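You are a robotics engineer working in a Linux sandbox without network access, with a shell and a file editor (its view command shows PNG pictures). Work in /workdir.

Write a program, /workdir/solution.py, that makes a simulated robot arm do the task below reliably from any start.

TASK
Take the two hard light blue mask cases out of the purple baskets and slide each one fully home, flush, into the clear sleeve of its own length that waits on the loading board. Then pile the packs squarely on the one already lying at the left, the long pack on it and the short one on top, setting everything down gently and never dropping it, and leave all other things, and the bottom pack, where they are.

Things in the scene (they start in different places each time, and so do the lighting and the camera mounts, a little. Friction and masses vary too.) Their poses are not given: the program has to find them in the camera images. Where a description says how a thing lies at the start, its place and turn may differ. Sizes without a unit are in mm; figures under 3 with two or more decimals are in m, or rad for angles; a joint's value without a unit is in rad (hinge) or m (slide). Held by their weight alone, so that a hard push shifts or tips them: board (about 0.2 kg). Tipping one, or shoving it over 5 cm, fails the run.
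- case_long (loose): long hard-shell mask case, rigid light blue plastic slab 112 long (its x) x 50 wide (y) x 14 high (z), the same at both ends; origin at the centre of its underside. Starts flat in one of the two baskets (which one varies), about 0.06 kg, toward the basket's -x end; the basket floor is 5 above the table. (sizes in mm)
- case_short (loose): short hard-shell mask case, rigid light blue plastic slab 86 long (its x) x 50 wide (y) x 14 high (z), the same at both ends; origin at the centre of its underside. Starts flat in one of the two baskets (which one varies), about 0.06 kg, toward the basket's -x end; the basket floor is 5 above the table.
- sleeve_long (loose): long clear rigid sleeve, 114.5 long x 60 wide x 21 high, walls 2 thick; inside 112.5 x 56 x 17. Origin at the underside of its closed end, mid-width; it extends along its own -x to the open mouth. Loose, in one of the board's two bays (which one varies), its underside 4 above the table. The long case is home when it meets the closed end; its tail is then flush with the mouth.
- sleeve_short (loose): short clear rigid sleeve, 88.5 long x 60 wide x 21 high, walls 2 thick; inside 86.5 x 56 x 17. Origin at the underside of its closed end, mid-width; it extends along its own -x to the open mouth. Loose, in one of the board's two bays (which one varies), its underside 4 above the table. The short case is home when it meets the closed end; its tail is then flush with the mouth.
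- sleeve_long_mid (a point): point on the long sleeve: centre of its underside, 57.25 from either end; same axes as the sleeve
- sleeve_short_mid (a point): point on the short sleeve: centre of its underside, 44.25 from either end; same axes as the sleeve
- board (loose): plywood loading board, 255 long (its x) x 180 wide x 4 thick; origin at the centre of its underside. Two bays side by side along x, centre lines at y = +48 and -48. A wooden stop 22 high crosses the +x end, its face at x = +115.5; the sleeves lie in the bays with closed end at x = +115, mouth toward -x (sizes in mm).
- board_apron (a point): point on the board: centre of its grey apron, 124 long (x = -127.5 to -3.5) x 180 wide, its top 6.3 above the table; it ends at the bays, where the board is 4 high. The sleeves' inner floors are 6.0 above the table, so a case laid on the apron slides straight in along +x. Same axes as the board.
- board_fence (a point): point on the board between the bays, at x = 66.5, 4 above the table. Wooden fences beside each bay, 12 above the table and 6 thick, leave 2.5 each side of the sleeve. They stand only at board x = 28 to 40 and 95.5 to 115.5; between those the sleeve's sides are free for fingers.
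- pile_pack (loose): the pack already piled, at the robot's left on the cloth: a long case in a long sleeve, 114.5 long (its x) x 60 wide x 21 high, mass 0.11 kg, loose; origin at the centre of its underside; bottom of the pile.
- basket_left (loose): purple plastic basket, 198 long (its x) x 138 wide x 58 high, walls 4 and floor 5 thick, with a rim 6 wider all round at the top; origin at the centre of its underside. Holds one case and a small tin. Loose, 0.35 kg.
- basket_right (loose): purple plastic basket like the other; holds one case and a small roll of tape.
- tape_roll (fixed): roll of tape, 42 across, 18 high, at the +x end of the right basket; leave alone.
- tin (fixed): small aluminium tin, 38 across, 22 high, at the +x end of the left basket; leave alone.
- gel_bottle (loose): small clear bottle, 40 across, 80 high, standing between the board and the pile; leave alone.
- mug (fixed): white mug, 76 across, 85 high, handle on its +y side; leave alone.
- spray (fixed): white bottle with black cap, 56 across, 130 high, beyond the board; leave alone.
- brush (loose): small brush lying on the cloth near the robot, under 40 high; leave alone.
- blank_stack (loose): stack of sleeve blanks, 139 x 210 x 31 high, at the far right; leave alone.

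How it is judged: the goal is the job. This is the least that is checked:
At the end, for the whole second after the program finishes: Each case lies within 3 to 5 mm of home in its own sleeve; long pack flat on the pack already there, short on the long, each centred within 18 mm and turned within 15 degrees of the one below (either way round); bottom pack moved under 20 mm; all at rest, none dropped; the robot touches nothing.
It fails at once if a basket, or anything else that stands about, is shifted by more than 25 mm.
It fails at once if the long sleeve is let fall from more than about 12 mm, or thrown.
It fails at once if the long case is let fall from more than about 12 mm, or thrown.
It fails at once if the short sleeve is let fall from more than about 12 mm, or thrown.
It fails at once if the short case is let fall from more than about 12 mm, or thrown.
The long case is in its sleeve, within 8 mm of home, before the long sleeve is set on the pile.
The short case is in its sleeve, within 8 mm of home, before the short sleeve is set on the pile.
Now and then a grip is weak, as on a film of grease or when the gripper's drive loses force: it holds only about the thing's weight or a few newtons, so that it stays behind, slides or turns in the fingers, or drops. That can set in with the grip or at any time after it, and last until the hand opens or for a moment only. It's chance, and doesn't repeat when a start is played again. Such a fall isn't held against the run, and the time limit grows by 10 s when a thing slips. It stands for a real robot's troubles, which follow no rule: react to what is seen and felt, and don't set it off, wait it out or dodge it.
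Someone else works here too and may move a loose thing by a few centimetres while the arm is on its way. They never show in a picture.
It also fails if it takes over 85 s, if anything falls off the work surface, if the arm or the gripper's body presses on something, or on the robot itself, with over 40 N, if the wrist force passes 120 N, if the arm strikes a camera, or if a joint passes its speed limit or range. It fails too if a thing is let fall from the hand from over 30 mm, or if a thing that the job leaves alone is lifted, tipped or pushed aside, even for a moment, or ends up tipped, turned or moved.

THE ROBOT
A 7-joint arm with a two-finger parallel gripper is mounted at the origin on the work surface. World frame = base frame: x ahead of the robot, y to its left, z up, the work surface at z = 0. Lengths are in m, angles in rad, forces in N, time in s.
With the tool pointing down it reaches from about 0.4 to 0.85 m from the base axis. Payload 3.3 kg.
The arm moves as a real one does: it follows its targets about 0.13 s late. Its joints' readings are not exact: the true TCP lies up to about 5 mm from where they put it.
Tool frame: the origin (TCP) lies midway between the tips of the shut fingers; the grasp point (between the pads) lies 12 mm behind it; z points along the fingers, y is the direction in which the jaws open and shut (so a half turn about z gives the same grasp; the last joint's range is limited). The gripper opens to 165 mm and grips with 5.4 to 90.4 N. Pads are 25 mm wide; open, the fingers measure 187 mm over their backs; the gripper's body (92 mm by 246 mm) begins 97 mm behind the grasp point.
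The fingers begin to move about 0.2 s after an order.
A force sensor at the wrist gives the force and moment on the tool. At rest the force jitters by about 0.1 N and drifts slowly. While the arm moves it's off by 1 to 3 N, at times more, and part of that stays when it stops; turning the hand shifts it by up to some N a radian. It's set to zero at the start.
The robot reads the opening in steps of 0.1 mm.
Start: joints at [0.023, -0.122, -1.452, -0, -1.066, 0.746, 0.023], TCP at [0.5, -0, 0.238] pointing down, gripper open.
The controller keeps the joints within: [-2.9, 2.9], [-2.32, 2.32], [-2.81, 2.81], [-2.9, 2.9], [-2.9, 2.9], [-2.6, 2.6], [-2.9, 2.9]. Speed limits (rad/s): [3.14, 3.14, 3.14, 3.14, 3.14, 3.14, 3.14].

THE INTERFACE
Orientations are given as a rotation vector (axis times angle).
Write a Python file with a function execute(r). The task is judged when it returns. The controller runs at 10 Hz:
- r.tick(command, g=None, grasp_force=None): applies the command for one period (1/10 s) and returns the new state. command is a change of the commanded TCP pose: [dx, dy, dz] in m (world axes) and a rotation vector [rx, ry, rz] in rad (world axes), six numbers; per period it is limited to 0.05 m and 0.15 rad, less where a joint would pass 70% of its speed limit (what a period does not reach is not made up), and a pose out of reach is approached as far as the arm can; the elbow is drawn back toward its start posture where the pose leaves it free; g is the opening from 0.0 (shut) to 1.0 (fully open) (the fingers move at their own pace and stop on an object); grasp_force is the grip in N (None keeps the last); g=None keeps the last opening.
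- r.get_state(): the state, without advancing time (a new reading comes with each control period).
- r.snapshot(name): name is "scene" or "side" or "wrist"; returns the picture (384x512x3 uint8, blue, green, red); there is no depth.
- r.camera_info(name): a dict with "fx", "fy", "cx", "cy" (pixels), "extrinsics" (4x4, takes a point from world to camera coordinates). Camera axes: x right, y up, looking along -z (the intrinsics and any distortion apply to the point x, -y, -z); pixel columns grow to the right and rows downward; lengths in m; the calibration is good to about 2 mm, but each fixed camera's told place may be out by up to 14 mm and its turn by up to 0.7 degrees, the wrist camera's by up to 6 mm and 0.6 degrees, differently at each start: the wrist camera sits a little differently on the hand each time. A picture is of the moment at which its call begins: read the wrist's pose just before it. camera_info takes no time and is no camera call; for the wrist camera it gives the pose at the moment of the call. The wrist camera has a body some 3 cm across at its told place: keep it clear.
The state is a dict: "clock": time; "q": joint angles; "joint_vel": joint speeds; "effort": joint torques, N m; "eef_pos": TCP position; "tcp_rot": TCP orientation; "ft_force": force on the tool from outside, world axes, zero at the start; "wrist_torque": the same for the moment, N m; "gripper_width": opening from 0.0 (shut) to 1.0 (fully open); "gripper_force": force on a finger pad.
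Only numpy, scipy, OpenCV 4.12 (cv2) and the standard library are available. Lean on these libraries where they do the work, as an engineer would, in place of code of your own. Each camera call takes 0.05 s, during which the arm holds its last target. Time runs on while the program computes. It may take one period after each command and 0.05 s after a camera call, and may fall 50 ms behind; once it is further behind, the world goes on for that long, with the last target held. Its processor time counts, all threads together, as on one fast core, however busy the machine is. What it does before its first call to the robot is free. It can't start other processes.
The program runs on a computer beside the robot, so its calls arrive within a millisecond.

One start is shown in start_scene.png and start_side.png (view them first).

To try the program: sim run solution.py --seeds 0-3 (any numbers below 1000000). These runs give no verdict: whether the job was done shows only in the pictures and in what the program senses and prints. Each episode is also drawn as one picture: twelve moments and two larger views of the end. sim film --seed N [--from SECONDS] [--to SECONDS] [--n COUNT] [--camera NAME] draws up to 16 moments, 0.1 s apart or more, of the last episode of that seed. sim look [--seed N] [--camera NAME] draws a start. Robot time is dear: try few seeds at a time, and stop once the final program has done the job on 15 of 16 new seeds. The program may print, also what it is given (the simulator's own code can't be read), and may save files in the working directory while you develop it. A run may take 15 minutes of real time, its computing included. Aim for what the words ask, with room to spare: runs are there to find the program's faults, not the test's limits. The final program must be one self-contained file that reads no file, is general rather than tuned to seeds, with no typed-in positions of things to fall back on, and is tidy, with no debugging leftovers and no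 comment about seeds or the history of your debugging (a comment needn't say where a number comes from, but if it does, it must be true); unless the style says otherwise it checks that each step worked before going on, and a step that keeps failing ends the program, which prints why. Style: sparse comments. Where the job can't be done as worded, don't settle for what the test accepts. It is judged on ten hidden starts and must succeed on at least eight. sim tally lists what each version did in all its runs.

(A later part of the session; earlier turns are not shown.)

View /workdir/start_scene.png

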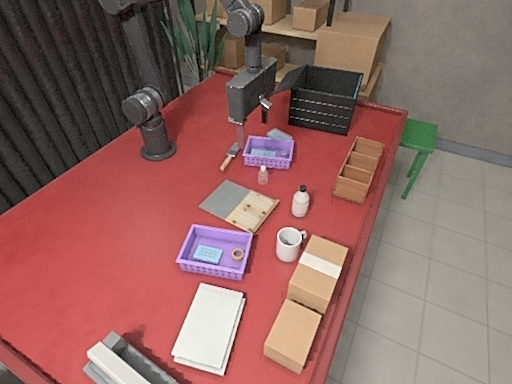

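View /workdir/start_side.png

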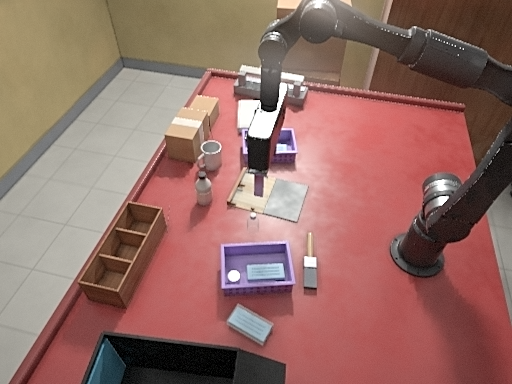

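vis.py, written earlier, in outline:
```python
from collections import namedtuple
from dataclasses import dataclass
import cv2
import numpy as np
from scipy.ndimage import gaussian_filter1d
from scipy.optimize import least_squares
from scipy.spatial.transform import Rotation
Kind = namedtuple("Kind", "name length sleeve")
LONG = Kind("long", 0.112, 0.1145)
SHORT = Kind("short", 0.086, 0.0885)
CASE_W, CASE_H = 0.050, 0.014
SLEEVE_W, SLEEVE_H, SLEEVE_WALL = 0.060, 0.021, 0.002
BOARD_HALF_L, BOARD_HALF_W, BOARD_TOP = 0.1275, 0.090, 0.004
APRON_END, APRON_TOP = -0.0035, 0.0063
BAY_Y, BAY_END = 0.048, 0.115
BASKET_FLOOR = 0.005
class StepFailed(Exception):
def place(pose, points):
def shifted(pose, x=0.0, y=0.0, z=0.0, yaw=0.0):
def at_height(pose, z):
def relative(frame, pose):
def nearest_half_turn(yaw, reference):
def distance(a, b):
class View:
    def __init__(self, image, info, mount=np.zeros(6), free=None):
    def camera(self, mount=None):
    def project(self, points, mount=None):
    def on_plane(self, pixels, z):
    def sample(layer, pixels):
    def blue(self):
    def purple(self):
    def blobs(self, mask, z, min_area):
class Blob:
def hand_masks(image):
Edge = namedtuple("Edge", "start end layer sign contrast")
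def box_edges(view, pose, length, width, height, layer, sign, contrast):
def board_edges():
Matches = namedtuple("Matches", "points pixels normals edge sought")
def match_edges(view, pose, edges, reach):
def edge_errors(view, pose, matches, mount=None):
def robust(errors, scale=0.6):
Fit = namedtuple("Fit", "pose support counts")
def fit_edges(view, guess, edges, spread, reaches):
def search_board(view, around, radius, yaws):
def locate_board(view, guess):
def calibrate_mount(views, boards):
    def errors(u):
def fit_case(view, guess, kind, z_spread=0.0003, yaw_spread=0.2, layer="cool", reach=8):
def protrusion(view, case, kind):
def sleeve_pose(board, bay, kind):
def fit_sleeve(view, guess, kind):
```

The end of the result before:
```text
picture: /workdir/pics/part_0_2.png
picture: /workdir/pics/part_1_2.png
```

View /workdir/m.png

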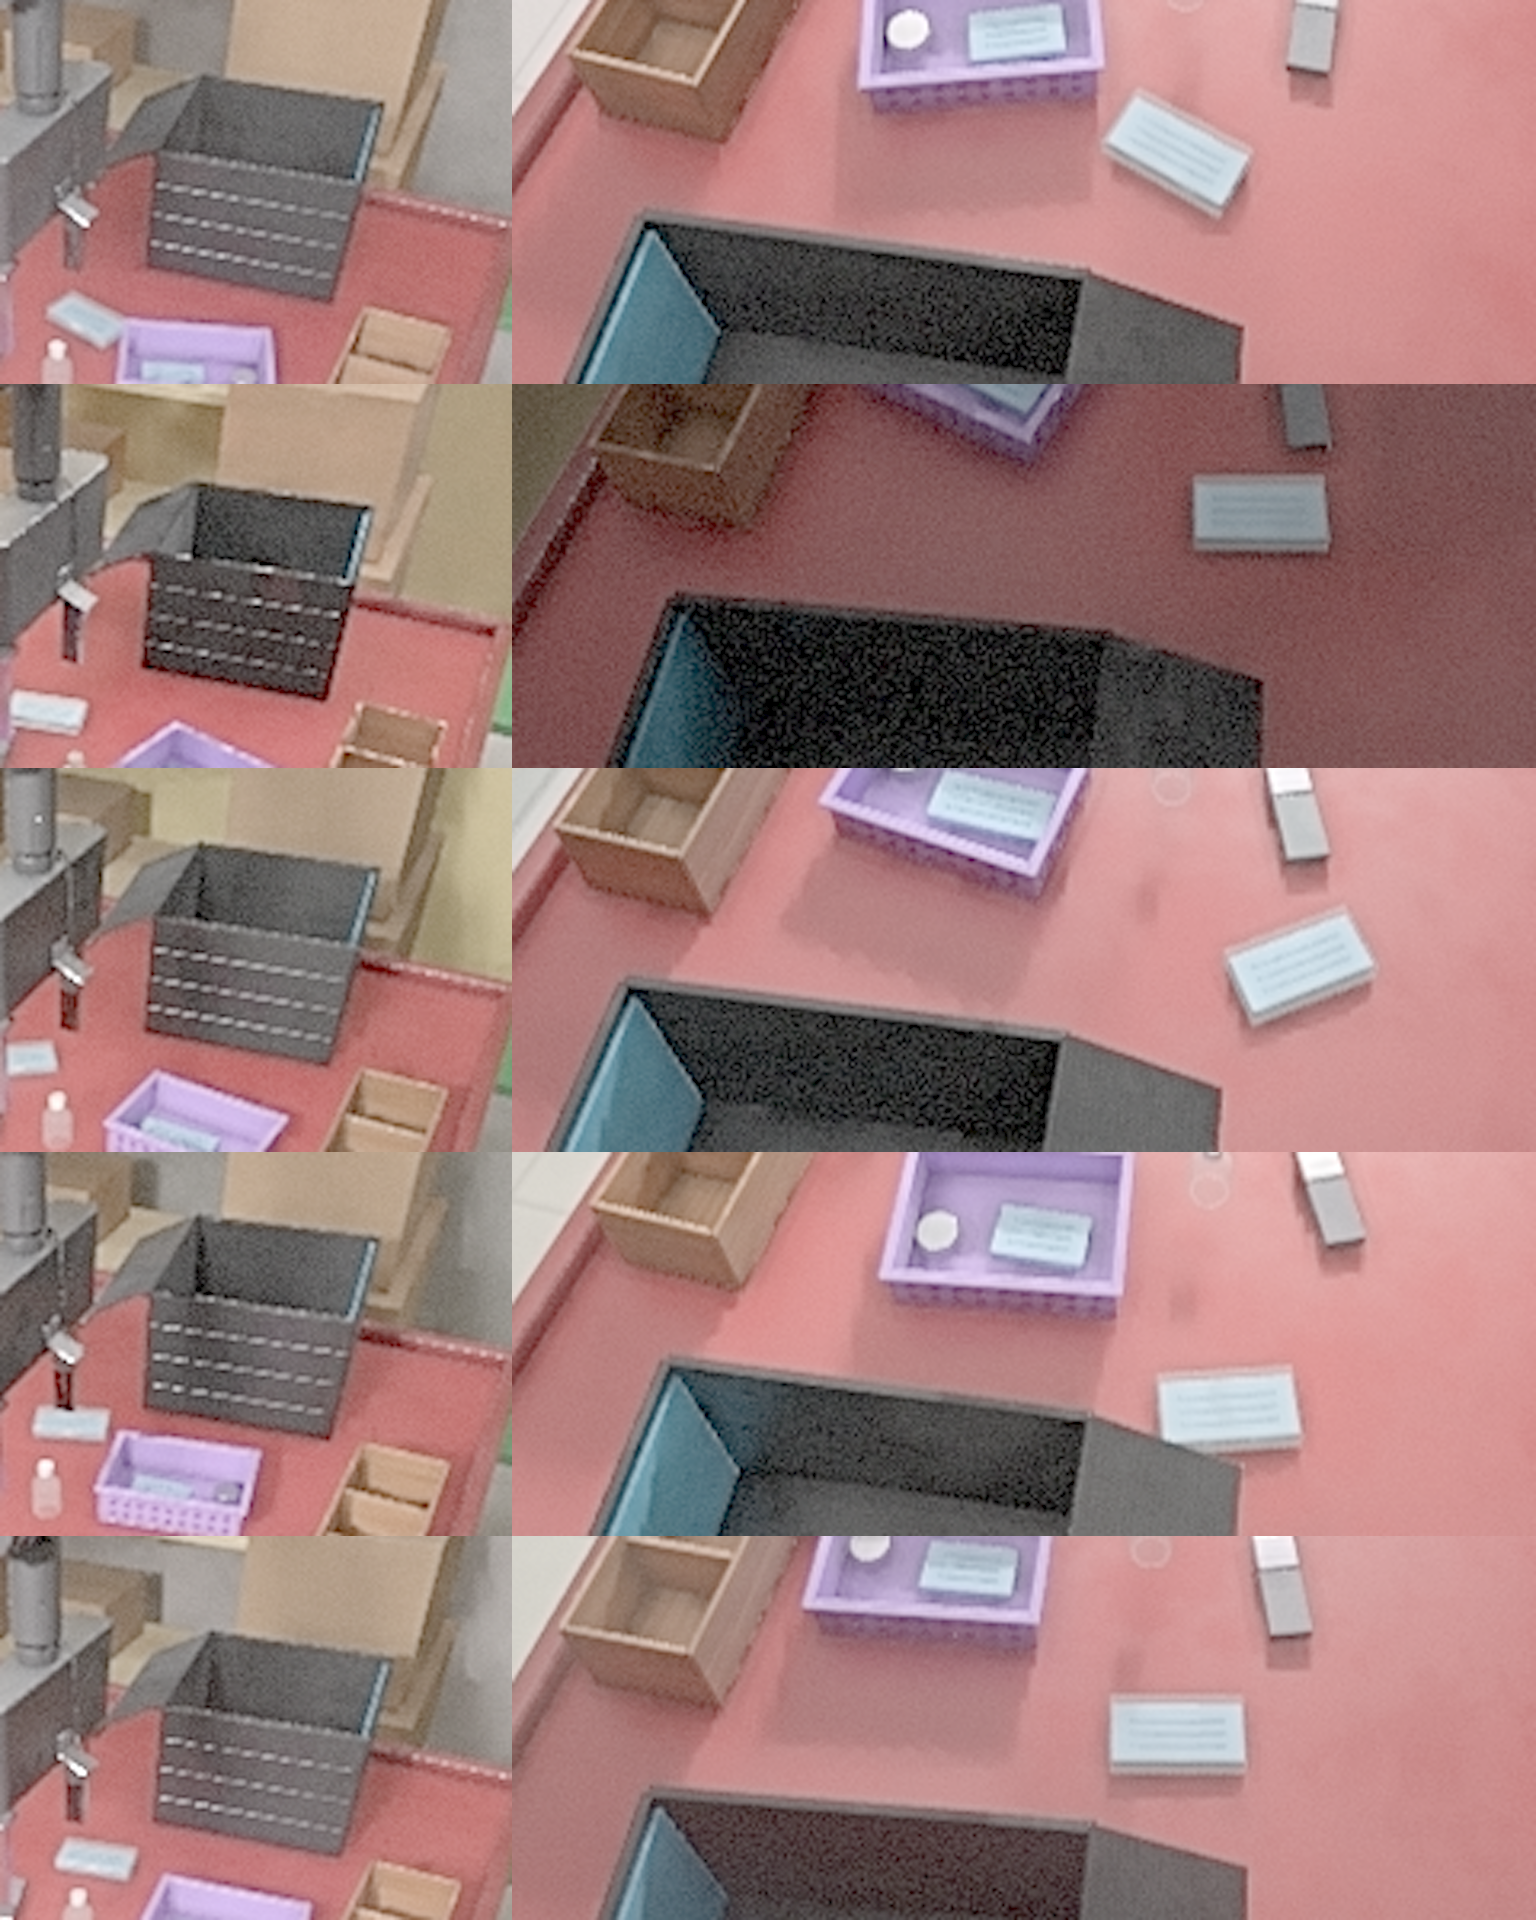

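```bash
cd /workdir; python3 - <<'E'
from vis import *
import pickle,glob
np.set_printoptions(precision=3,suppress=True,linewidth=200)
D={'004':(0,[(157,152,1088,270),(100,170,1243,326),(362,183,643,211)]),
'005':(1,[(148,555,1110,631),(90,572,1262,680),(355,583,675,594)]),
'006':(2,[(153,918,1065,1033),(88,938,1220,1088),(360,947,628,978)]),
'007':(3,[(152,1292,1090,1415),(92,1312,1241,1467),(360,1323,668,1360)]),
'008':(4,[(163,1708,1092,1823),(102,1724,1247,1868),(372,1737,650,1787)])}
for k,(r,pts) in D.items():
  sh,log=pickle.load(open(glob.glob(f'd/{k}*')[0],'rb'))
  a,b=[View(s['im'],s['ci']) for s in sh[:2]]
  out=[]
  for x,y,u,v in pts:
    pa=np.array([240+x/3.2,40+(y-384*r)/3.2]);pb=np.array([60+(u-512)/3.2,264+(v-384*r)/3.2])
    s=least_squares(lambda P:np.r_[a.project(P)-pa,b.project(P)-pb],[.5,.5,.15]);out.append((s.x,round(s.cost,1)))
  print(k,*out)
E
```

View /workdir/pics/part_0_2.png

```text
004 (array([0.443, 0.503, 0.214]), np.float64(0.6)) (array([0.344, 0.495, 0.169]), np.float64(4.6)) (array([0.733, 0.538, 0.21 ]), np.float64(9.7))
005 (array([0.448, 0.487, 0.195]), np.float64(0.0)) (array([0.347, 0.482, 0.15 ]), np.float64(2.2)) (array([0.743, 0.525, 0.198]), np.float64(3.9))
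006 (array([0.454, 0.489, 0.188]), np.float64(1.7)) (array([0.349, 0.479, 0.137]), np.float64(0.8)) (array([0.751, 0.527, 0.194]), np.float64(0.1))
007 (array([0.462, 0.507, 0.205]), np.float64(5.1)) (array([0.36 , 0.498, 0.157]), np.float64(1.1)) (array([0.755, 0.543, 0.203]), np.float64(0.7))
008 (array([0.446, 0.494, 0.205]), np.float64(1.5)) (array([0.344, 0.487, 0.161]), np.float64(0.1)) (array([0.737, 0.531, 0.208]), np.float64(0.9))
```

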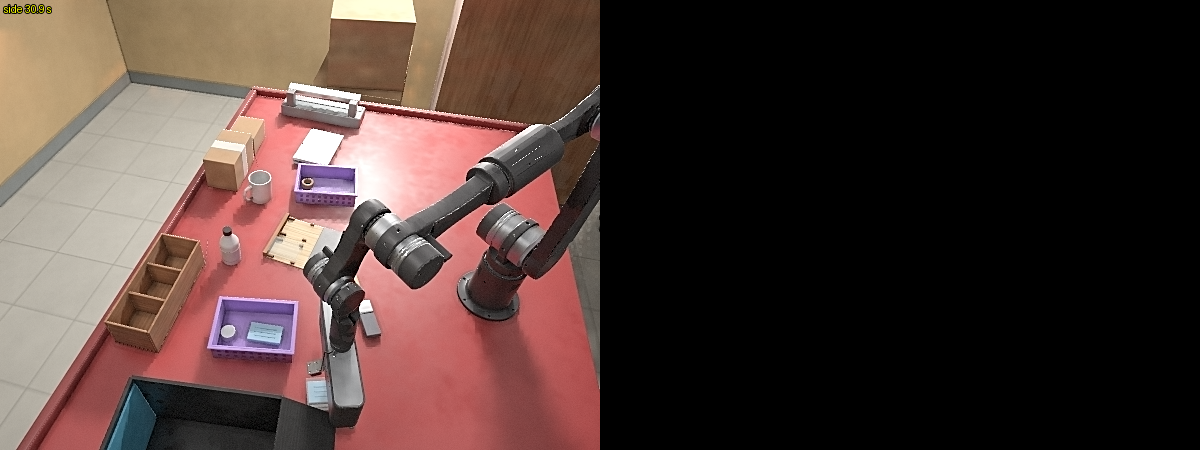

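```bash
cd /workdir; mkdir -p st; cat > probe.py <<'E'
import pickle, hashlib
def execute(r):
    o=[dict(n=n,ci=r.camera_info(n),im=r.snapshot(n)) for n in ('scene','side','wrist')]
    k=hashlib.md5(o[0]['ci']['extrinsics'].tobytes()).hexdigest()[:6]; print(k)
    pickle.dump(o,open(f'st/{k}.pk','wb'))
E
sim run probe.py --seeds 10-49 > st.txt; cat > t3.py <<'E'
exec(open('vis.py').read()+open('job.py').read())
import pickle,re
np.set_printoptions(precision=3,suppress=True,linewidth=200)
T=open('st.txt').read()
S=re.findall(r'seed (\d+): ran.*?printed:\s+(\w+)',T,re.S)
class F:
  def __init__(s,o): s.o={x['n']:x for x in o}
  def snapshot(s,n): return s.o[n]['im']
  def camera_info(s,n): return s.o[n]['ci']
  def get_state(s): return dict(eef_pos=np.zeros(3))
ims=[]
for seed,k in S:
  o=pickle.load(open(f'st/{k}.pk','rb')); j=Job(F(o))
  try: j.survey(False)
  except StepFailed as e: print(seed,e); continue
  w=View(o[2]['im'],o[2]['ci'],free=hand_masks(o[2]['im'])[1])
  try: b=locate_board(w,j.board); bay=find_long_bay(w,b); d=(b-j.board)
  except StepFailed: bay='-';d=''
  print(seed,'pile',j.pile[[0,1,3]],'board',j.board[[0,1,3]],d,bay,[(t.pose[[0,1,3]].round(2).tolist(),round(t.length,3)) for t in j.sightings])
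  ims.append(cv2.resize(o[1]['im'][80:,60:460],None,fx=.62,fy=.62,interpolation=3)); cv2.putText(ims[-1],seed,(5,20),0,.7,(0,255,255),2)
while len(ims)%8: ims.append(ims[0]*0)
cv2.imwrite('m.png',np.vstack([np.hstack(ims[i:i+8]) for i in range(0,len(ims),8)]))
E
python3 t3.py
```

View /workdir/m.png

```text
10 pile [0.439 0.359 0.253] board [ 0.508 -0.056 -0.14 ] [-0.01  -0.006 -0.003  0.034] None [([0.6, -0.36, -0.06], 0.108), ([0.64, 0.18, -0.27], 0.075)]
11 pile [ 0.462  0.36  -0.598] board [ 0.536 -0.092 -0.14 ] [ 0.006  0.01  -0.001 -0.006] 0.048 [([0.4, -0.31, -0.25], 0.113), ([0.65, 0.16, 0.21], 0.078)]
12 pile [0.512 0.421 0.254] board [ 0.544 -0.032  0.   ] [-0.011  0.017  0.002  0.06 ] None [([0.62, 0.28, -0.1], 0.11), ([0.52, -0.32, -0.04], 0.085)]
13 pile [ 0.463  0.365 -0.064] board [ 0.5   -0.028  0.   ] [-0.001 -0.002  0.002 -0.075] None [([0.43, -0.26, 0.41], 0.115), ([0.53, 0.2, 0.49], 0.085)]
14 pile [ 0.424  0.386 -0.607] board [ 0.492 -0.076  0.14 ] [ 0.004 -0.014 -0.001 -0.02 ] None [([0.49, 0.22, 0.25], 0.109), ([0.54, -0.37, 0.29], 0.08)]
15 pile [0.304 0.393 0.   ] board [ 0.592 -0.032 -0.14 ] [-0.007  0.008  0.001  0.001] 0.048 [([0.59, -0.3, 0.1], 0.112), ([0.52, 0.33, 0.27], 0.084)]
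16 pile [ 0.38   0.393 -0.283] board [0.496 0.044 0.   ] [-0.012 -0.004  0.002 -0.048] None [([0.55, -0.32, 0.22], 0.112), ([0.54, 0.24, 0.17], 0.084)]
17 pile [0.367 0.418 0.111] board [ 0.512 -0.14   0.   ] [-0.001 -0.001  0.004 -0.036] None [([0.55, -0.36, 0.05], 0.111), ([0.56, 0.26, -0.07], 0.085)]
18 pile [ 0.382  0.254 -0.119] board [ 0.556 -0.048 -0.14 ] [-0.017 -0.001  0.002  0.006] 0.048 [([0.53, -0.3, -0.2], 0.108), ([0.62, 0.18, 0.09], 0.083)]
19 pile [ 0.457  0.416 -0.163] board [ 0.552  0.068 -0.14 ] [ 0.015 -0.002  0.    -0.003] 0.048 [([0.51, 0.27, 0.07], 0.11), ([0.37, -0.31, -0.04], 0.085)]
20 pile [ 0.383  0.413 -0.151] board [ 0.572 -0.012  0.   ] [-0.014  0.011  0.001  0.014] 0.048 [([0.47, -0.29, 0.42], 0.115), ([0.59, 0.26, -0.1], 0.085)]
21 pile [ 0.304  0.4   -0.651] board [ 0.548 -0.052 -0.14 ] [ 0.007 -0.009  0.001  0.016] 0.048 [([0.59, 0.3, -0.21], 0.109), ([0.4, -0.29, -0.06], 0.084)]
22 pile [0.468 0.419 0.065] board [ 0.484 -0.052  0.   ] [ 0.006 -0.004 -0.001  0.057] None [([0.53, 0.28, 0.34], 0.108), ([0.58, -0.33, 0.46], 0.079)]
23 pile [0.336 0.396 0.342] board [ 0.528 -0.004 -0.14 ] [-0.004 -0.006  0.003  0.014] None [([0.4, -0.29, 0.08], 0.108), ([0.55, 0.36, 0.01], 0.084)]
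24 pile [ 0.432  0.211 -0.913] board [ 0.476 -0.124  0.   ] [ 0.004  0.016 -0.     0.012] 0.048 [([0.45, -0.35, -0.16], 0.112), ([0.6, 0.18, -0.02], 0.087)]
25 pile [ 0.352  0.439 -0.591] board [0.556 0.    0.   ] [-0.008  0.02   0.    -0.035] -0.048 [([0.46, -0.34, -0.06], 0.112), ([0.52, 0.3, -0.08], 0.085)]
26 pile [ 0.444  0.364 -0.209] board [ 0.496 -0.128  0.   ] [-0.009 -0.002  0.     0.069] None [([0.65, 0.23, 0.04], 0.105), ([0.47, -0.34, -0.06], 0.084)]
27 pile [0.324 0.377 0.092] board [ 0.492 -0.032  0.   ]  - [([0.47, 0.28, 0.55], 0.111), ([0.62, -0.29, 0.52], 0.081)]
28 pile [ 0.423  0.428 -0.185] board [ 0.524  0.012 -0.14 ] [ 0.005 -0.01  -0.001 -0.004] None [([0.58, 0.31, 0.22], 0.11), ([0.64, -0.29, 0.46], 0.078)]
29 pile [ 0.396  0.285 -0.605] board [ 0.508 -0.056  0.   ]  - [([0.61, -0.28, 0.23], 0.111), ([0.62, 0.19, 0.16], 0.081)]
30 pile [0.437 0.355 0.629] board [ 0.572 -0.044  0.   ] [-0.016  0.007 -0.003  0.035] 0.048 [([0.62, 0.26, -0.07], 0.105), ([0.42, -0.32, -0.17], 0.089)]
31 pile [ 0.34   0.338 -0.03 ] board [ 0.5   -0.064  0.   ]  - [([0.5, -0.3, -0.07], 0.109), ([0.54, 0.18, 0.51], 0.085)]
32 pile [ 0.342  0.418 -0.338] board [ 0.576 -0.092  0.14 ] [ 0.006  0.006  0.    -0.061] 0.048 [([0.36, -0.35, -0.4], 0.114), ([0.53, 0.22, -0.17], 0.083)]
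33 pile [0.423 0.394 0.616] board [ 0.488 -0.108 -0.14 ] [ 0.006  0.003 -0.001  0.057] 0.048 [([0.55, -0.35, 0.43], 0.109), ([0.48, 0.19, -0.26], 0.079)]
34 pile [ 0.323  0.368 -0.76 ] board [ 0.484 -0.004  0.   ] [-0.001  0.002  0.     0.052] None [([0.34, -0.3, 0.24], 0.107), ([0.64, 0.31, -0.0], 0.083)]
35 pile [ 0.32   0.383 -0.404] board [ 0.496 -0.112  0.14 ] [-0.008  0.019 -0.003  0.01 ] None [([0.56, 0.2, -0.15], 0.108), ([0.35, -0.4, -0.05], 0.082)]
36 pile [ 0.432  0.359 -0.519] board [ 0.572 -0.06   0.   ] [-0.001 -0.009 -0.003 -0.025] -0.048 [([0.63, 0.27, -0.26], 0.109), ([0.42, -0.27, -0.14], 0.084)]
37 pile [0.445 0.367 0.491] board [ 0.584 -0.076  0.14 ] [-0.024  0.008 -0.003 -0.072] -0.048 [([0.52, -0.3, 0.31], 0.105), ([0.57, 0.26, 0.51], 0.083)]
38 pile [0.338 0.277 0.243] board [ 0.544 -0.012  0.   ] [0.001 0.018 0.    0.043] 0.048 [([0.38, -0.32, -0.45], 0.118), ([0.64, 0.22, -0.06], 0.087)]
39 pile [0.446 0.399 0.481] board [0.536 0.076 0.   ] [-0.018 -0.001 -0.001 -0.056] 0.048 [([0.61, 0.29, 0.05], 0.109), ([0.42, -0.3, -0.01], 0.078)]
40 pile [0.331 0.455 0.18 ] board [ 0.504 -0.02  -0.14 ] [ 0.    -0.018 -0.004  0.006] None [([0.58, 0.36, 0.3], 0.114), ([0.65, -0.25, 0.5], 0.08)]
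41 pile [ 0.407  0.361 -0.325] board [0.576 0.008 0.14 ] [-0.001 -0.014  0.003 -0.033] 0.048 [([0.63, 0.28, -0.02], 0.105), ([0.38, -0.25, -0.3], 0.087)]
42 pile [0.453 0.373 0.162] board [0.5   0.036 0.14 ] [-0.011  0.002 -0.    -0.064] None [([0.55, -0.33, -0.24], 0.118), ([0.57, 0.26, 0.09], 0.084)]
43 pile [0.411 0.337 0.09 ] board [ 0.524 -0.072  0.14 ] [ 0.005 -0.02   0.001 -0.029] None [([0.58, 0.28, 0.21], 0.107), ([0.47, -0.31, 0.1], 0.083)]
44 pile [0.325 0.395 0.547] board [ 0.564 -0.076  0.14 ] [-0.015  0.002  0.002  0.022] -0.048 [([0.64, 0.28, 0.03], 0.108), ([0.57, -0.31, 0.12], 0.085)]
45 pile [ 0.425  0.307 -0.121] board [ 0.476 -0.096  0.14 ] [ 0.012 -0.008 -0.    -0.033] None [([0.41, -0.41, 0.09], 0.115), ([0.62, 0.27, 0.22], 0.082)]
46 pile [ 0.404  0.42  -0.058] board [ 0.52  -0.068  0.   ] [-0.004  0.007  0.     0.047] None [([0.36, -0.34, 0.1], 0.106), ([0.64, 0.29, -0.36], 0.083)]
47 pile [0.363 0.399 0.682] board [ 0.592 -0.004 -0.14 ] [-0.002  0.004 -0.005  0.017] -0.048 [([0.55, 0.28, 0.09], 0.11), ([0.49, -0.35, 0.23], 0.082)]
48 pile [0.42  0.367 0.117] board [ 0.58  -0.036  0.   ] [-0.     0.023 -0.001  0.066] 0.048 [([0.51, -0.36, -0.26], 0.113), ([0.59, 0.26, -0.25], 0.087)]
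49 pile [0.337 0.364 0.117] board [ 0.544 -0.088  0.   ] [ 0.004 -0.005 -0.001  0.051] -0.048 [([0.59, 0.18, -0.35], 0.104), ([0.31, -0.35, -0.09], 0.086)]
```

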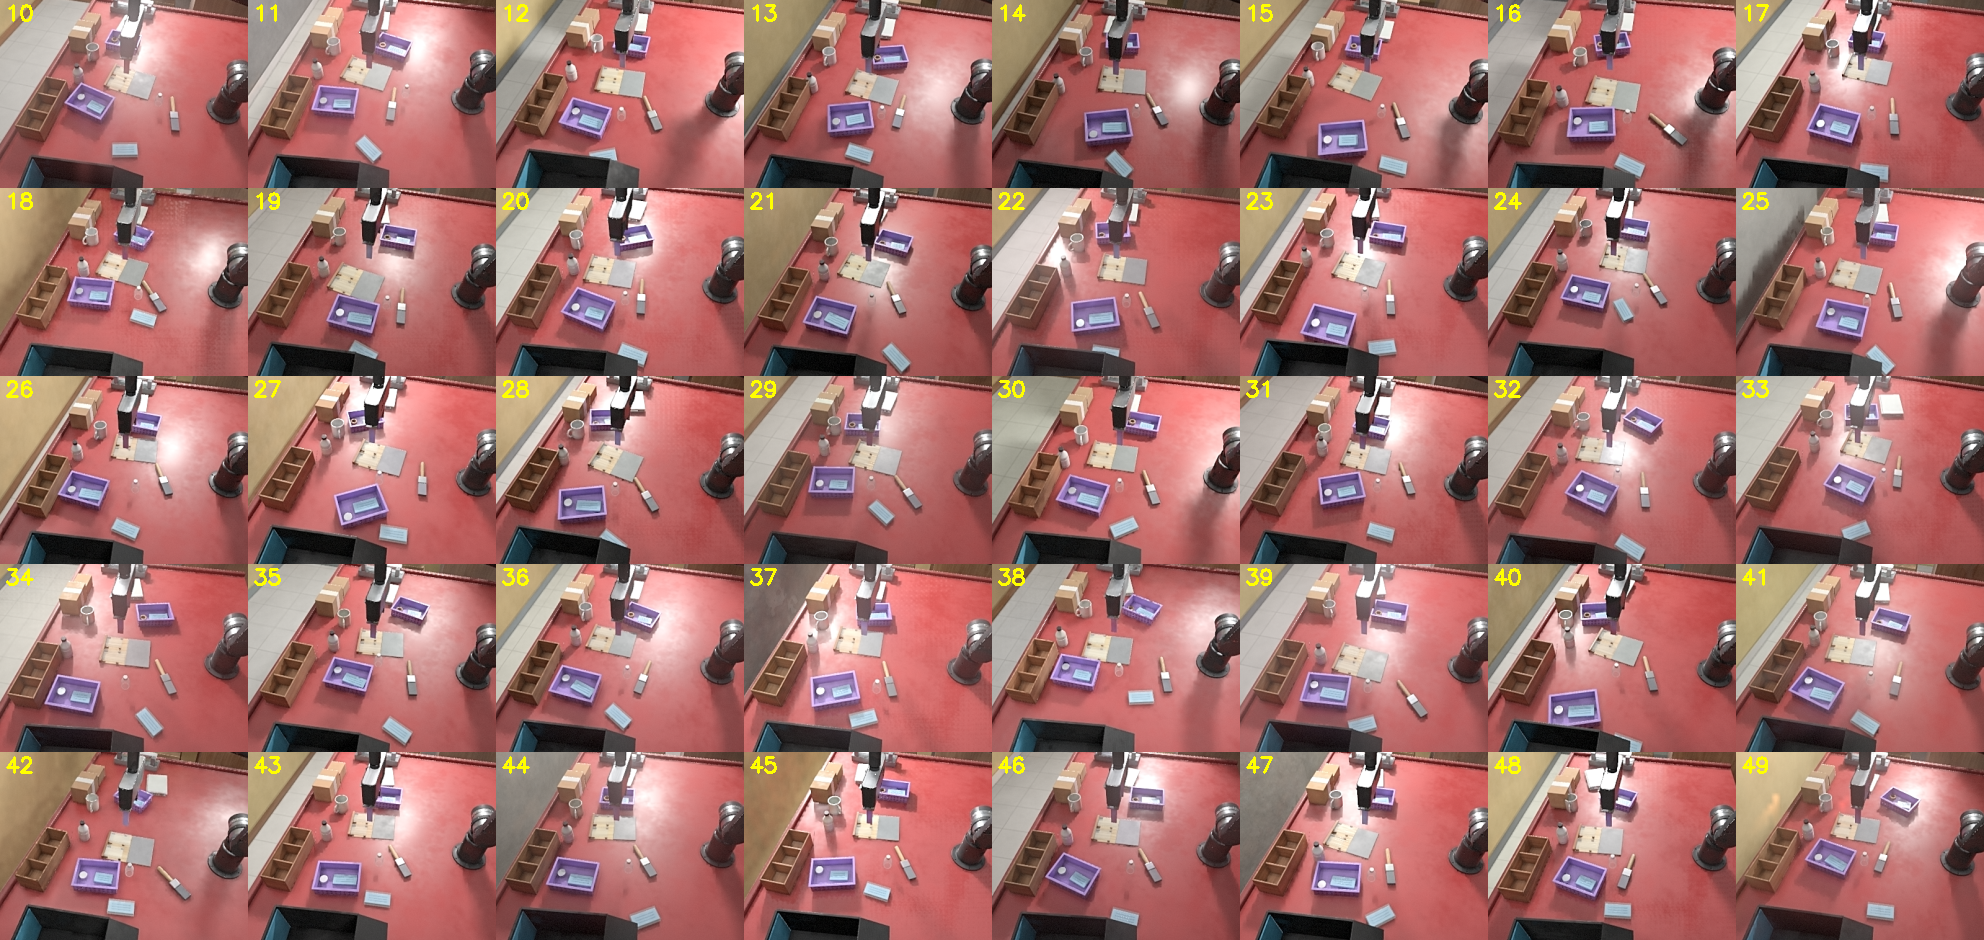

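```bash
cd /workdir; cat > t4.py <<'E'
exec(open('t3.py').read().split('ims=[]')[0])
A=[];B=[]
for seed,k in S:
  o=pickle.load(open(f'st/{k}.pk','rb')); j=Job(F(o)); j.survey(False)
  sc,sd=[View(x['im'],x['ci']) for x in o[:2]]
  b=fit_edges(sc,j.board,board_edges(),np.array([.02,.02,.001,.1]),(5,3)).pose
  X,Y=np.meshgrid(np.arange(-.07,-.23,-.001),np.arange(.17,-.11,-.001),indexing='ij')
  im=sc.sample(sc.image,sc.project(place(b,np.dstack([X,Y,X*0+.008]))))
  cv2.rectangle(im,(170-93,50),(170+93,76),(0,255,0),1); cv2.putText(im,seed,(240,150),0,.7,(0,255,255),2);A.append(im)
  X,Y=np.meshgrid(np.arange(.13,-.13,-.001),np.arange(.09,-.13,-.001),indexing='ij')
  im=sd.sample(sd.image,sd.project(place(j.pile,np.dstack([X,Y,X*0+.02]))))
  cv2.rectangle(im,(90-13,130-73),(90+30,130+73),(0,255,0),1); cv2.putText(im,seed,(180,250),0,.7,(0,255,255),2);B.append(im)
g=lambda L,n:np.vstack([np.hstack(L[i:i+n]) for i in range(0,len(L),n)])
cv2.imwrite('m.png',g(A,5));cv2.imwrite('w.png',g(B,8))
E
python3 t4.py
```

View /workdir/m.png

View /workdir/w.png

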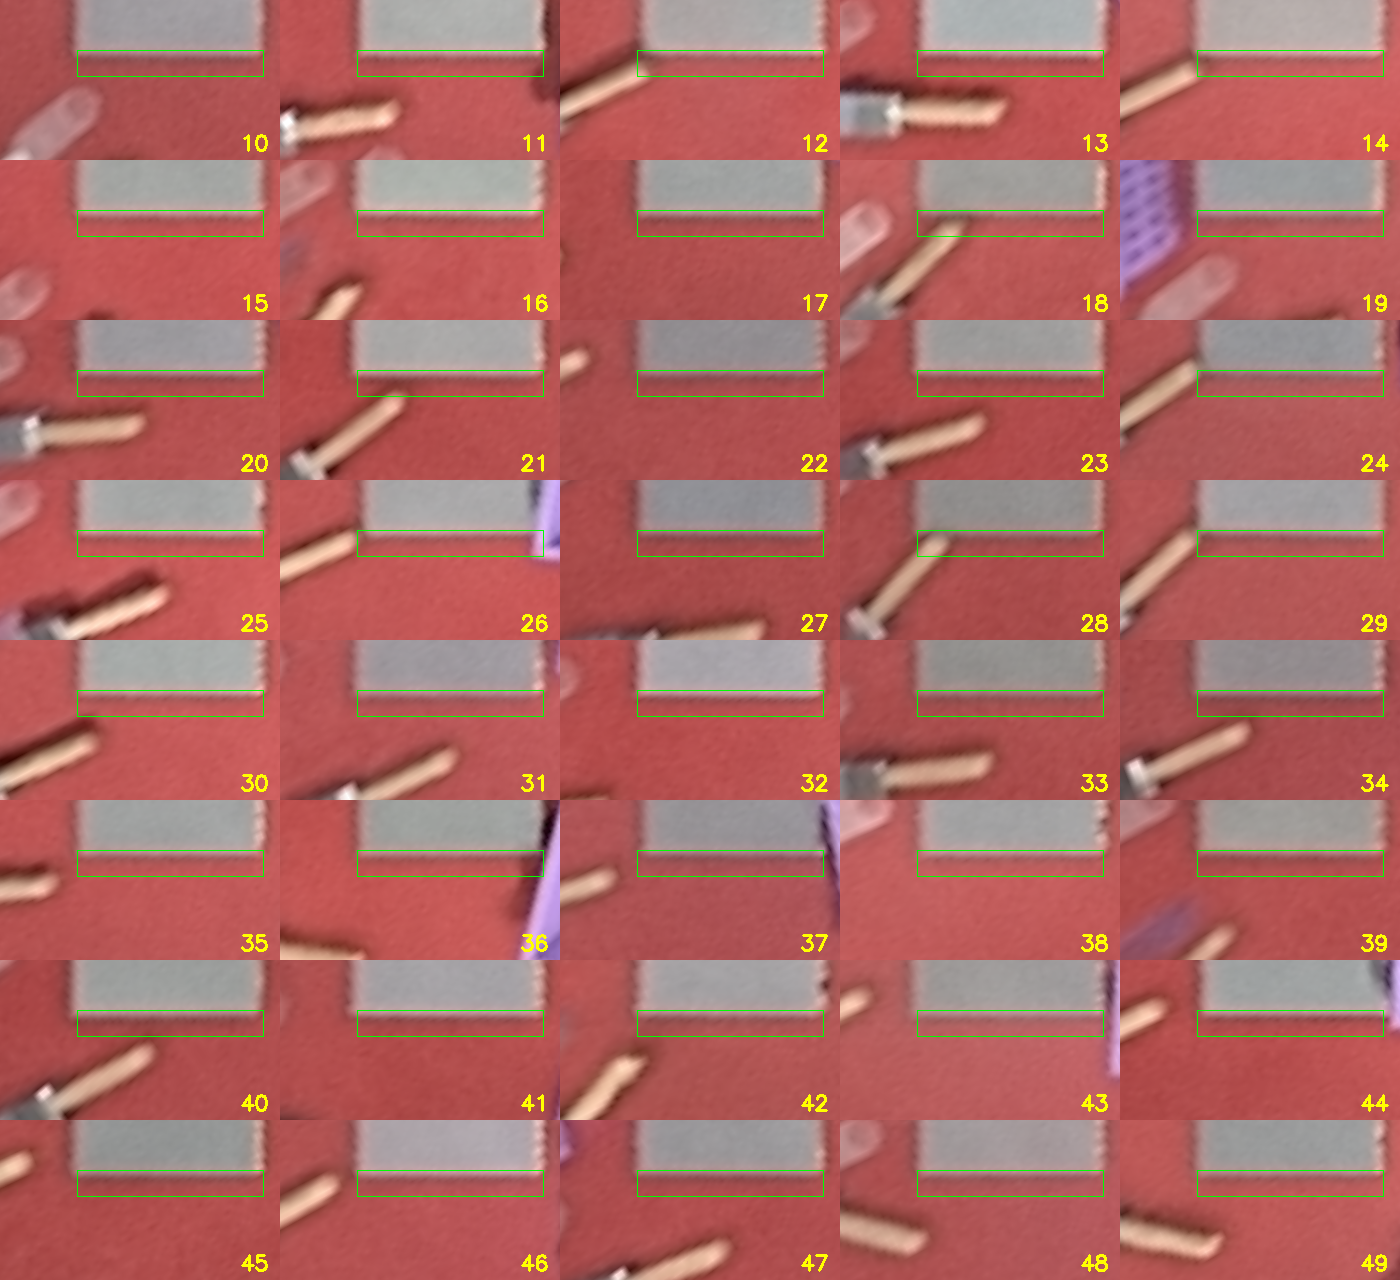

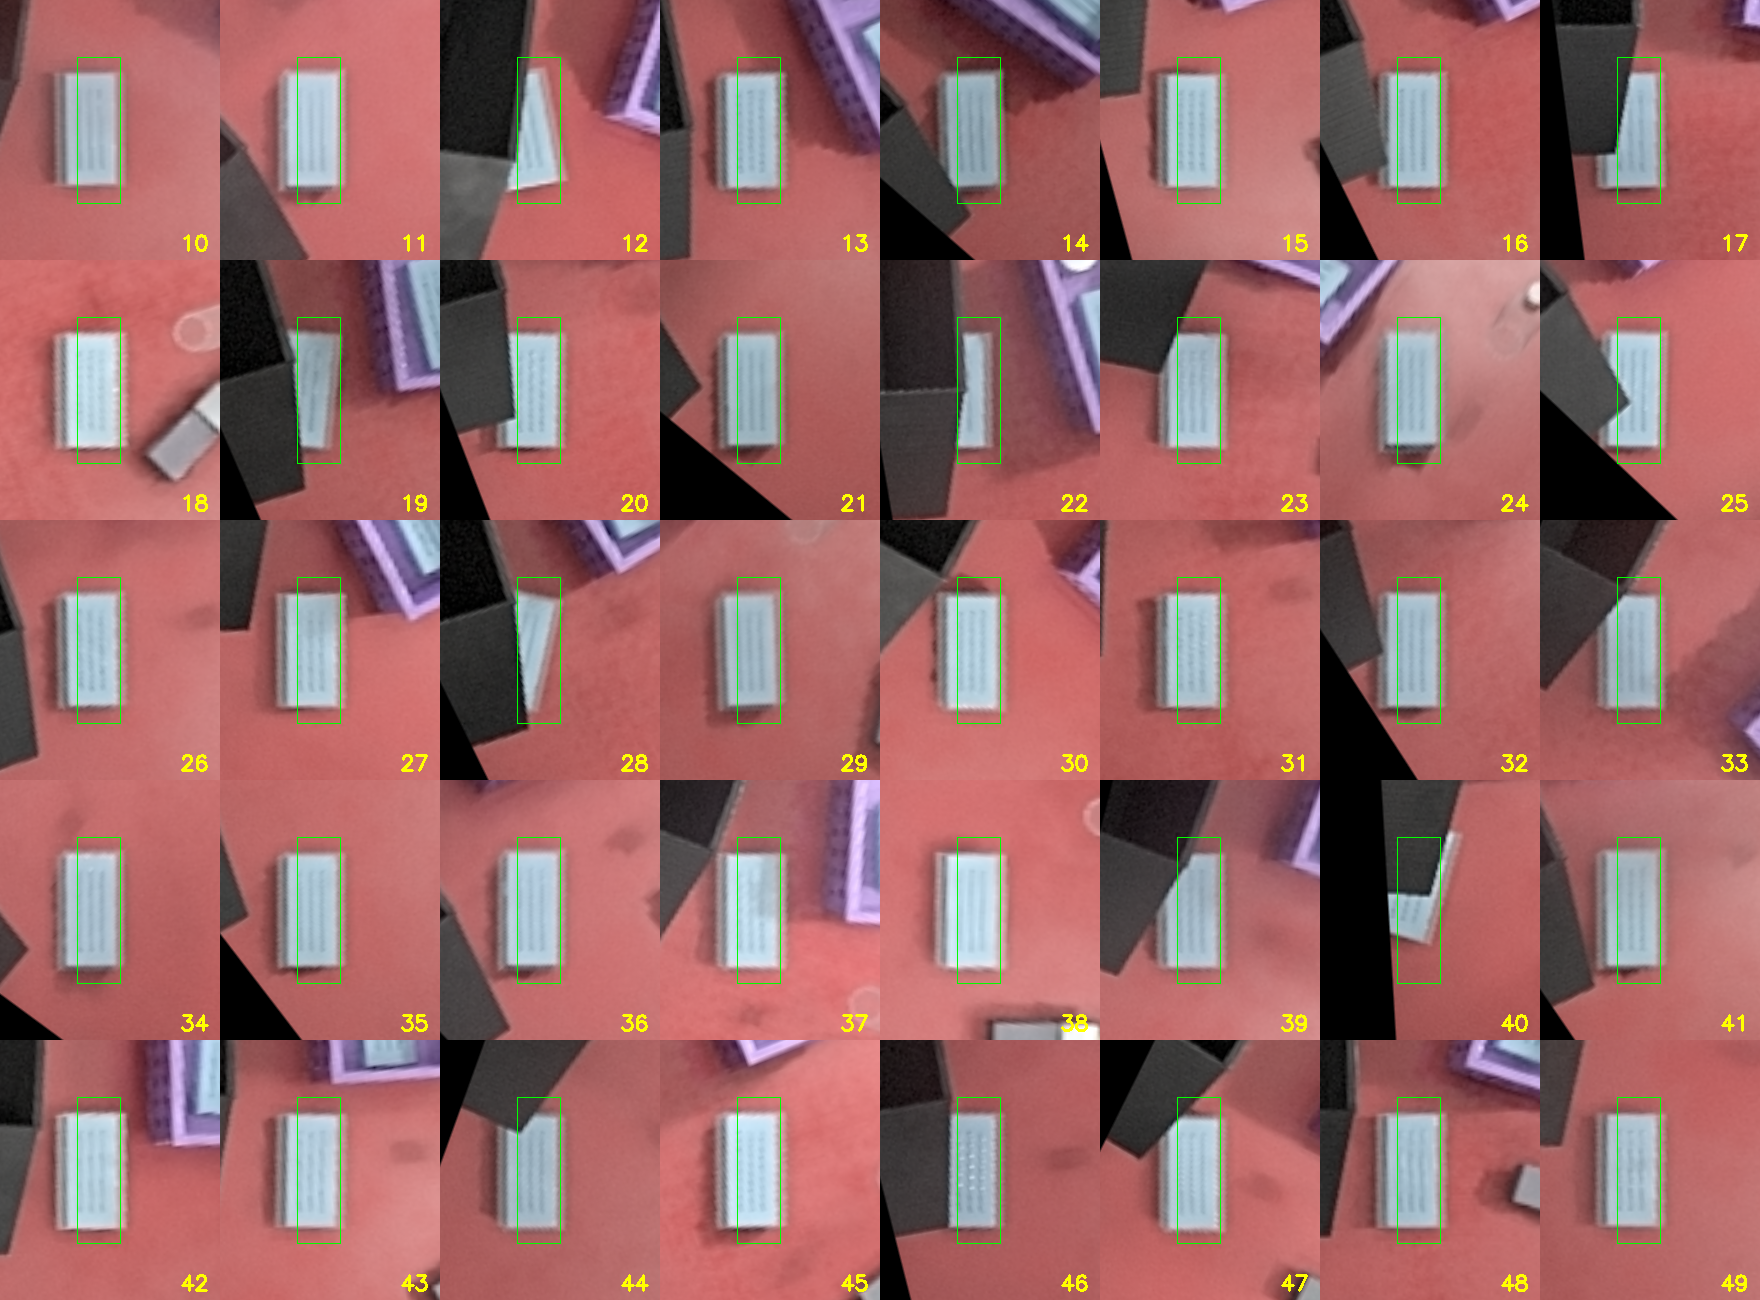

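```bash
cd /workdir; cat > t5.py <<'E'
exec(open('t3.py').read().split('ims=[]')[0])
for seed,k in S:
  o=pickle.load(open(f'st/{k}.pk','rb')); j=Job(F(o)); j.survey(False)
  V=[View(x['im'],x['ci']) for x in o]; V[2].free=hand_masks(o[2]['im'])[1]
  def col(v,pose,lx,ly,z):
    X,Y=np.meshgrid(np.linspace(-lx,lx,15),np.linspace(-ly,ly,15)); p=v.project(place(pose,np.dstack([X,Y,X*0+z]))); ok=v.sample(v.free,p)>0
    return np.array([np.median(v.sample(l,p)[ok]) for l in (v.cool,v.warm,v.yellow)]).round(2) if ok.sum()>10 else '[      -        ]'
  print(seed,'apron',*[col(v,shifted(j.board,-.06),.04,.07,.006) for v in V],'pile',*[col(v,j.pile,.03,.01,.018) for v in V],'case',col(V[2],max(j.sightings,key=lambda t:t.pose[1]).pose,.02,.01,0))
E
python3 t5.py; sim film --seed 2 --from 14 --to 29 --n 16 --camera side
```

View /workdir/pics/part_2_2.png

```text
10 apron [-0.01  0.   -0.01] [-0.01  0.01 -0.  ] [-0.01 -0.   -0.01] pile [ 0.03 -0.07 -0.04] [ 0.04 -0.08 -0.03] [      -        ] case [ 0.05 -0.14 -0.08]
11 apron [0.   0.   0.01] [-0.    0.01  0.01] [ 0.   -0.01 -0.01] pile [-0.11  0.09 -0.02] [ 0.05 -0.09 -0.04] [      -        ] case [ 0.09 -0.16 -0.07]
12 apron [-0.01  0.02  0.  ] [ 0.01 -0.    0.01] [      -        ] pile [-0.07  0.06 -0.01] [ 0.06 -0.09 -0.03] [      -        ] case [      -        ]
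13 apron [ 0.02 -0.02 -0.  ] [ 0.01 -0.01  0.  ] [      -        ] pile [ 0.04 -0.07 -0.03] [ 0.07 -0.11 -0.04] [      -        ] case [ 0.09 -0.16 -0.07]
14 apron [-0.02  0.03  0.01] [-0.01  0.02  0.01] [-0.02  0.01 -0.  ] pile [ 0.   -0.09 -0.08] [ 0.07 -0.11 -0.04] [      -        ] case [ 0.1  -0.16 -0.07]
15 apron [0.   0.   0.01] [0.01 0.01 0.02] [-0.01  0.01  0.  ] pile [ 0.02 -0.05 -0.03] [ 0.07 -0.11 -0.03] [      -        ] case [      -        ]
16 apron [0.01 0.   0.02] [0.01 0.   0.01] [ 0.01 -0.    0.  ] pile [ 0.05 -0.08 -0.03] [ 0.07 -0.11 -0.04] [      -        ] case [ 0.1  -0.16 -0.07]
17 apron [ 0.01 -0.    0.  ] [ 0.   -0.01 -0.  ] [-0.01 -0.01 -0.02] pile [ 0.03 -0.05 -0.02] [ 0.07 -0.11 -0.04] [      -        ] case [ 0.1  -0.18 -0.08]
18 apron [-0.01  0.02  0.01] [0.   0.01 0.01] [-0.01  0.   -0.  ] pile [-0.03  0.01 -0.01] [ 0.06 -0.09 -0.03] [      -        ] case [ 0.06 -0.15 -0.08]
19 apron [ 0.01 -0.01 -0.  ] [0.   0.   0.01] [ 0.   -0.02 -0.01] pile [ 0.   -0.09 -0.09] [ 0.06 -0.09 -0.03] [      -        ] case [ 0.1  -0.17 -0.07]
20 apron [-0.01 -0.   -0.01] [-0.  0. -0.] [-0.02  0.   -0.02] pile [-0.02 -0.01 -0.03] [ 0.07 -0.11 -0.04] [      -        ] case [ 0.09 -0.16 -0.07]
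21 apron [-0.01  0.01  0.  ] [0.   0.01 0.01] [      -        ] pile [ 0.06 -0.09 -0.04] [ 0.07 -0.11 -0.03] [      -        ] case [      -        ]
22 apron [-0.02  0.   -0.01] [-0.01  0.01 -0.  ] [      -        ] pile [ 0.04 -0.09 -0.05] [ 0.04 -0.07 -0.03] [      -        ] case [ 0.1  -0.17 -0.08]
23 apron [-0.01  0.01  0.  ] [0. 0. 0.] [-0.   -0.   -0.01] pile [ 0.04 -0.07 -0.03] [ 0.06 -0.1  -0.04] [      -        ] case [      -        ]
24 apron [ 0.   -0.01 -0.01] [ 0. -0. -0.] [      -        ] pile [ 0.06 -0.1  -0.04] [ 0.07 -0.11 -0.04] [      -        ] case [ 0.1  -0.17 -0.07]
25 apron [ 0. -0.  0.] [-0.  0.  0.] [ 0.   -0.01 -0.01] pile [-0.09  0.08 -0.01] [ 0.07 -0.11 -0.04] [      -        ] case [      -        ]
26 apron [-0.01  0.   -0.  ] [ 0. -0. -0.] [-0.01  0.   -0.01] pile [ 0.04 -0.07 -0.03] [ 0.07 -0.11 -0.04] [      -        ] case [ 0.1  -0.17 -0.07]
27 apron [-0.   -0.02 -0.02] [-0.01 -0.   -0.01] [      -        ] pile [-0.01 -0.01 -0.02] [ 0.07 -0.1  -0.03] [      -        ] case [ 0.1  -0.17 -0.07]
28 apron [-0.01  0.01  0.  ] [0.01 0.   0.01] [-0. -0. -0.] pile [ 0.04 -0.08 -0.04] [ 0.06 -0.09 -0.03] [      -        ] case [      -        ]
29 apron [-0.01 -0.   -0.01] [-0.01  0.01  0.  ] [      -        ] pile [-0.01 -0.01 -0.02] [ 0.06 -0.1  -0.03] [      -        ] case [ 0.08 -0.15 -0.07]
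30 apron [ 0.01 -0.    0.01] [0.01 0.   0.01] [ 0.01 -0.01  0.  ] pile [-0.01 -0.02 -0.03] [ 0.07 -0.1  -0.03] [      -        ] case [ 0.1  -0.17 -0.07]
31 apron [-0.02  0.   -0.02] [-0.01  0.   -0.  ] [      -        ] pile [ 0.05 -0.08 -0.04] [ 0.07 -0.1  -0.03] [      -        ] case [ 0.1  -0.17 -0.07]
32 apron [-0.01 -0.   -0.02] [-0.  0. -0.] [-0.02 -0.   -0.02] pile [-0.05  0.02 -0.03] [ 0.07 -0.11 -0.04] [      -        ] case [ 0.1  -0.16 -0.07]
33 apron [-0.01  0.01  0.01] [-0.01  0.01  0.  ] [      -        ] pile [ 0.02 -0.04 -0.03] [ 0.06 -0.09 -0.04] [      -        ] case [ 0.09 -0.16 -0.07]
34 apron [-0.03  0.02 -0.01] [-0.02  0.02 -0.  ] [      -        ] pile [ 0.05 -0.09 -0.04] [ 0.06 -0.1  -0.04] [      -        ] case [      -        ]
35 apron [ 0. -0.  0.] [ 0.01 -0.    0.01] [ 0.   -0.02 -0.01] pile [-0.06  0.04 -0.02] [ 0.07 -0.11 -0.04] [      -        ] case [ 0.1  -0.17 -0.08]
36 apron [0.01 0.   0.01] [ 0. -0.  0.] [ 0.   -0.01 -0.01] pile [ 0.06 -0.09 -0.03] [ 0.06 -0.1  -0.04] [      -        ] case [ 0.1  -0.16 -0.07]
37 apron [-0.01 -0.   -0.01] [-0.  0. -0.] [-0.01 -0.01 -0.01] pile [-0.1   0.07 -0.03] [ 0.06 -0.1  -0.04] [      -        ] case [ 0.09 -0.16 -0.07]
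38 apron [-0.  0. -0.] [ 0. -0. -0.] [-0.02  0.01 -0.01] pile [-0.11  0.09 -0.01] [ 0.07 -0.1  -0.04] [      -        ] case [ 0.09 -0.16 -0.07]
39 apron [-0.01  0.02  0.01] [-0.    0.01  0.01] [ 0.   -0.01 -0.  ] pile [ 0.   -0.03 -0.02] [ 0.06 -0.09 -0.04] [      -        ] case [      -        ]
40 apron [ 0.01 -0.    0.01] [0.01 0.   0.01] [      -        ] pile [-0.13  0.12 -0.01] [ 0.06 -0.09 -0.03] [      -        ] case [      -        ]
41 apron [-0.01 -0.   -0.01] [-0.  0.  0.] [-0.01 -0.01 -0.02] pile [-0.   -0.02 -0.03] [ 0.06 -0.09 -0.03] [      -        ] case [      -        ]
42 apron [-0.01  0.   -0.01] [-0.  0. -0.] [-0.02 -0.   -0.02] pile [-0.   -0.04 -0.03] [ 0.06 -0.1  -0.03] [      -        ] case [ 0.1  -0.17 -0.08]
43 apron [-0.01  0.01  0.  ] [-0.01  0.01  0.  ] [-0.01  0.   -0.01] pile [-0.01 -0.01 -0.02] [ 0.06 -0.1  -0.04] [      -        ] case [ 0.11 -0.19 -0.08]
44 apron [ 0.01 -0.01  0.  ] [-0.01  0.01  0.  ] [-0.   -0.01 -0.01] pile [ 0.04 -0.08 -0.03] [ 0.06 -0.1  -0.04] [      -        ] case [      -        ]
45 apron [ 0.01 -0.    0.  ] [ 0.01 -0.01 -0.  ] [      -        ] pile [ 0.05 -0.08 -0.03] [ 0.07 -0.11 -0.04] [      -        ] case [ 0.1  -0.18 -0.08]
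46 apron [-0.02  0.01 -0.02] [-0.01  0.   -0.01] [-0.03  0.   -0.02] pile [ 0.   -0.03 -0.03] [ 0.06 -0.1  -0.04] [      -        ] case [      -        ]
47 apron [-0.01  0.   -0.01] [-0.  0.  0.] [-0.01 -0.   -0.01] pile [-0.01 -0.02 -0.03] [ 0.07 -0.1  -0.04] [      -        ] case [ 0.11 -0.19 -0.09]
48 apron [-0.03  0.03 -0.  ] [-0.  0. -0.] [-0.   -0.01 -0.02] pile [-0.08  0.06 -0.02] [ 0.07 -0.11 -0.04] [      -        ] case [ 0.1  -0.17 -0.08]
49 apron [ 0. -0. -0.] [-0.  0. -0.] [ 0.   -0.02 -0.02] pile [ 0.05 -0.07 -0.03] [ 0.06 -0.09 -0.03] [      -        ] case [ 0.09 -0.16 -0.07]
picture: /workdir/pics/part_2_2.png
```

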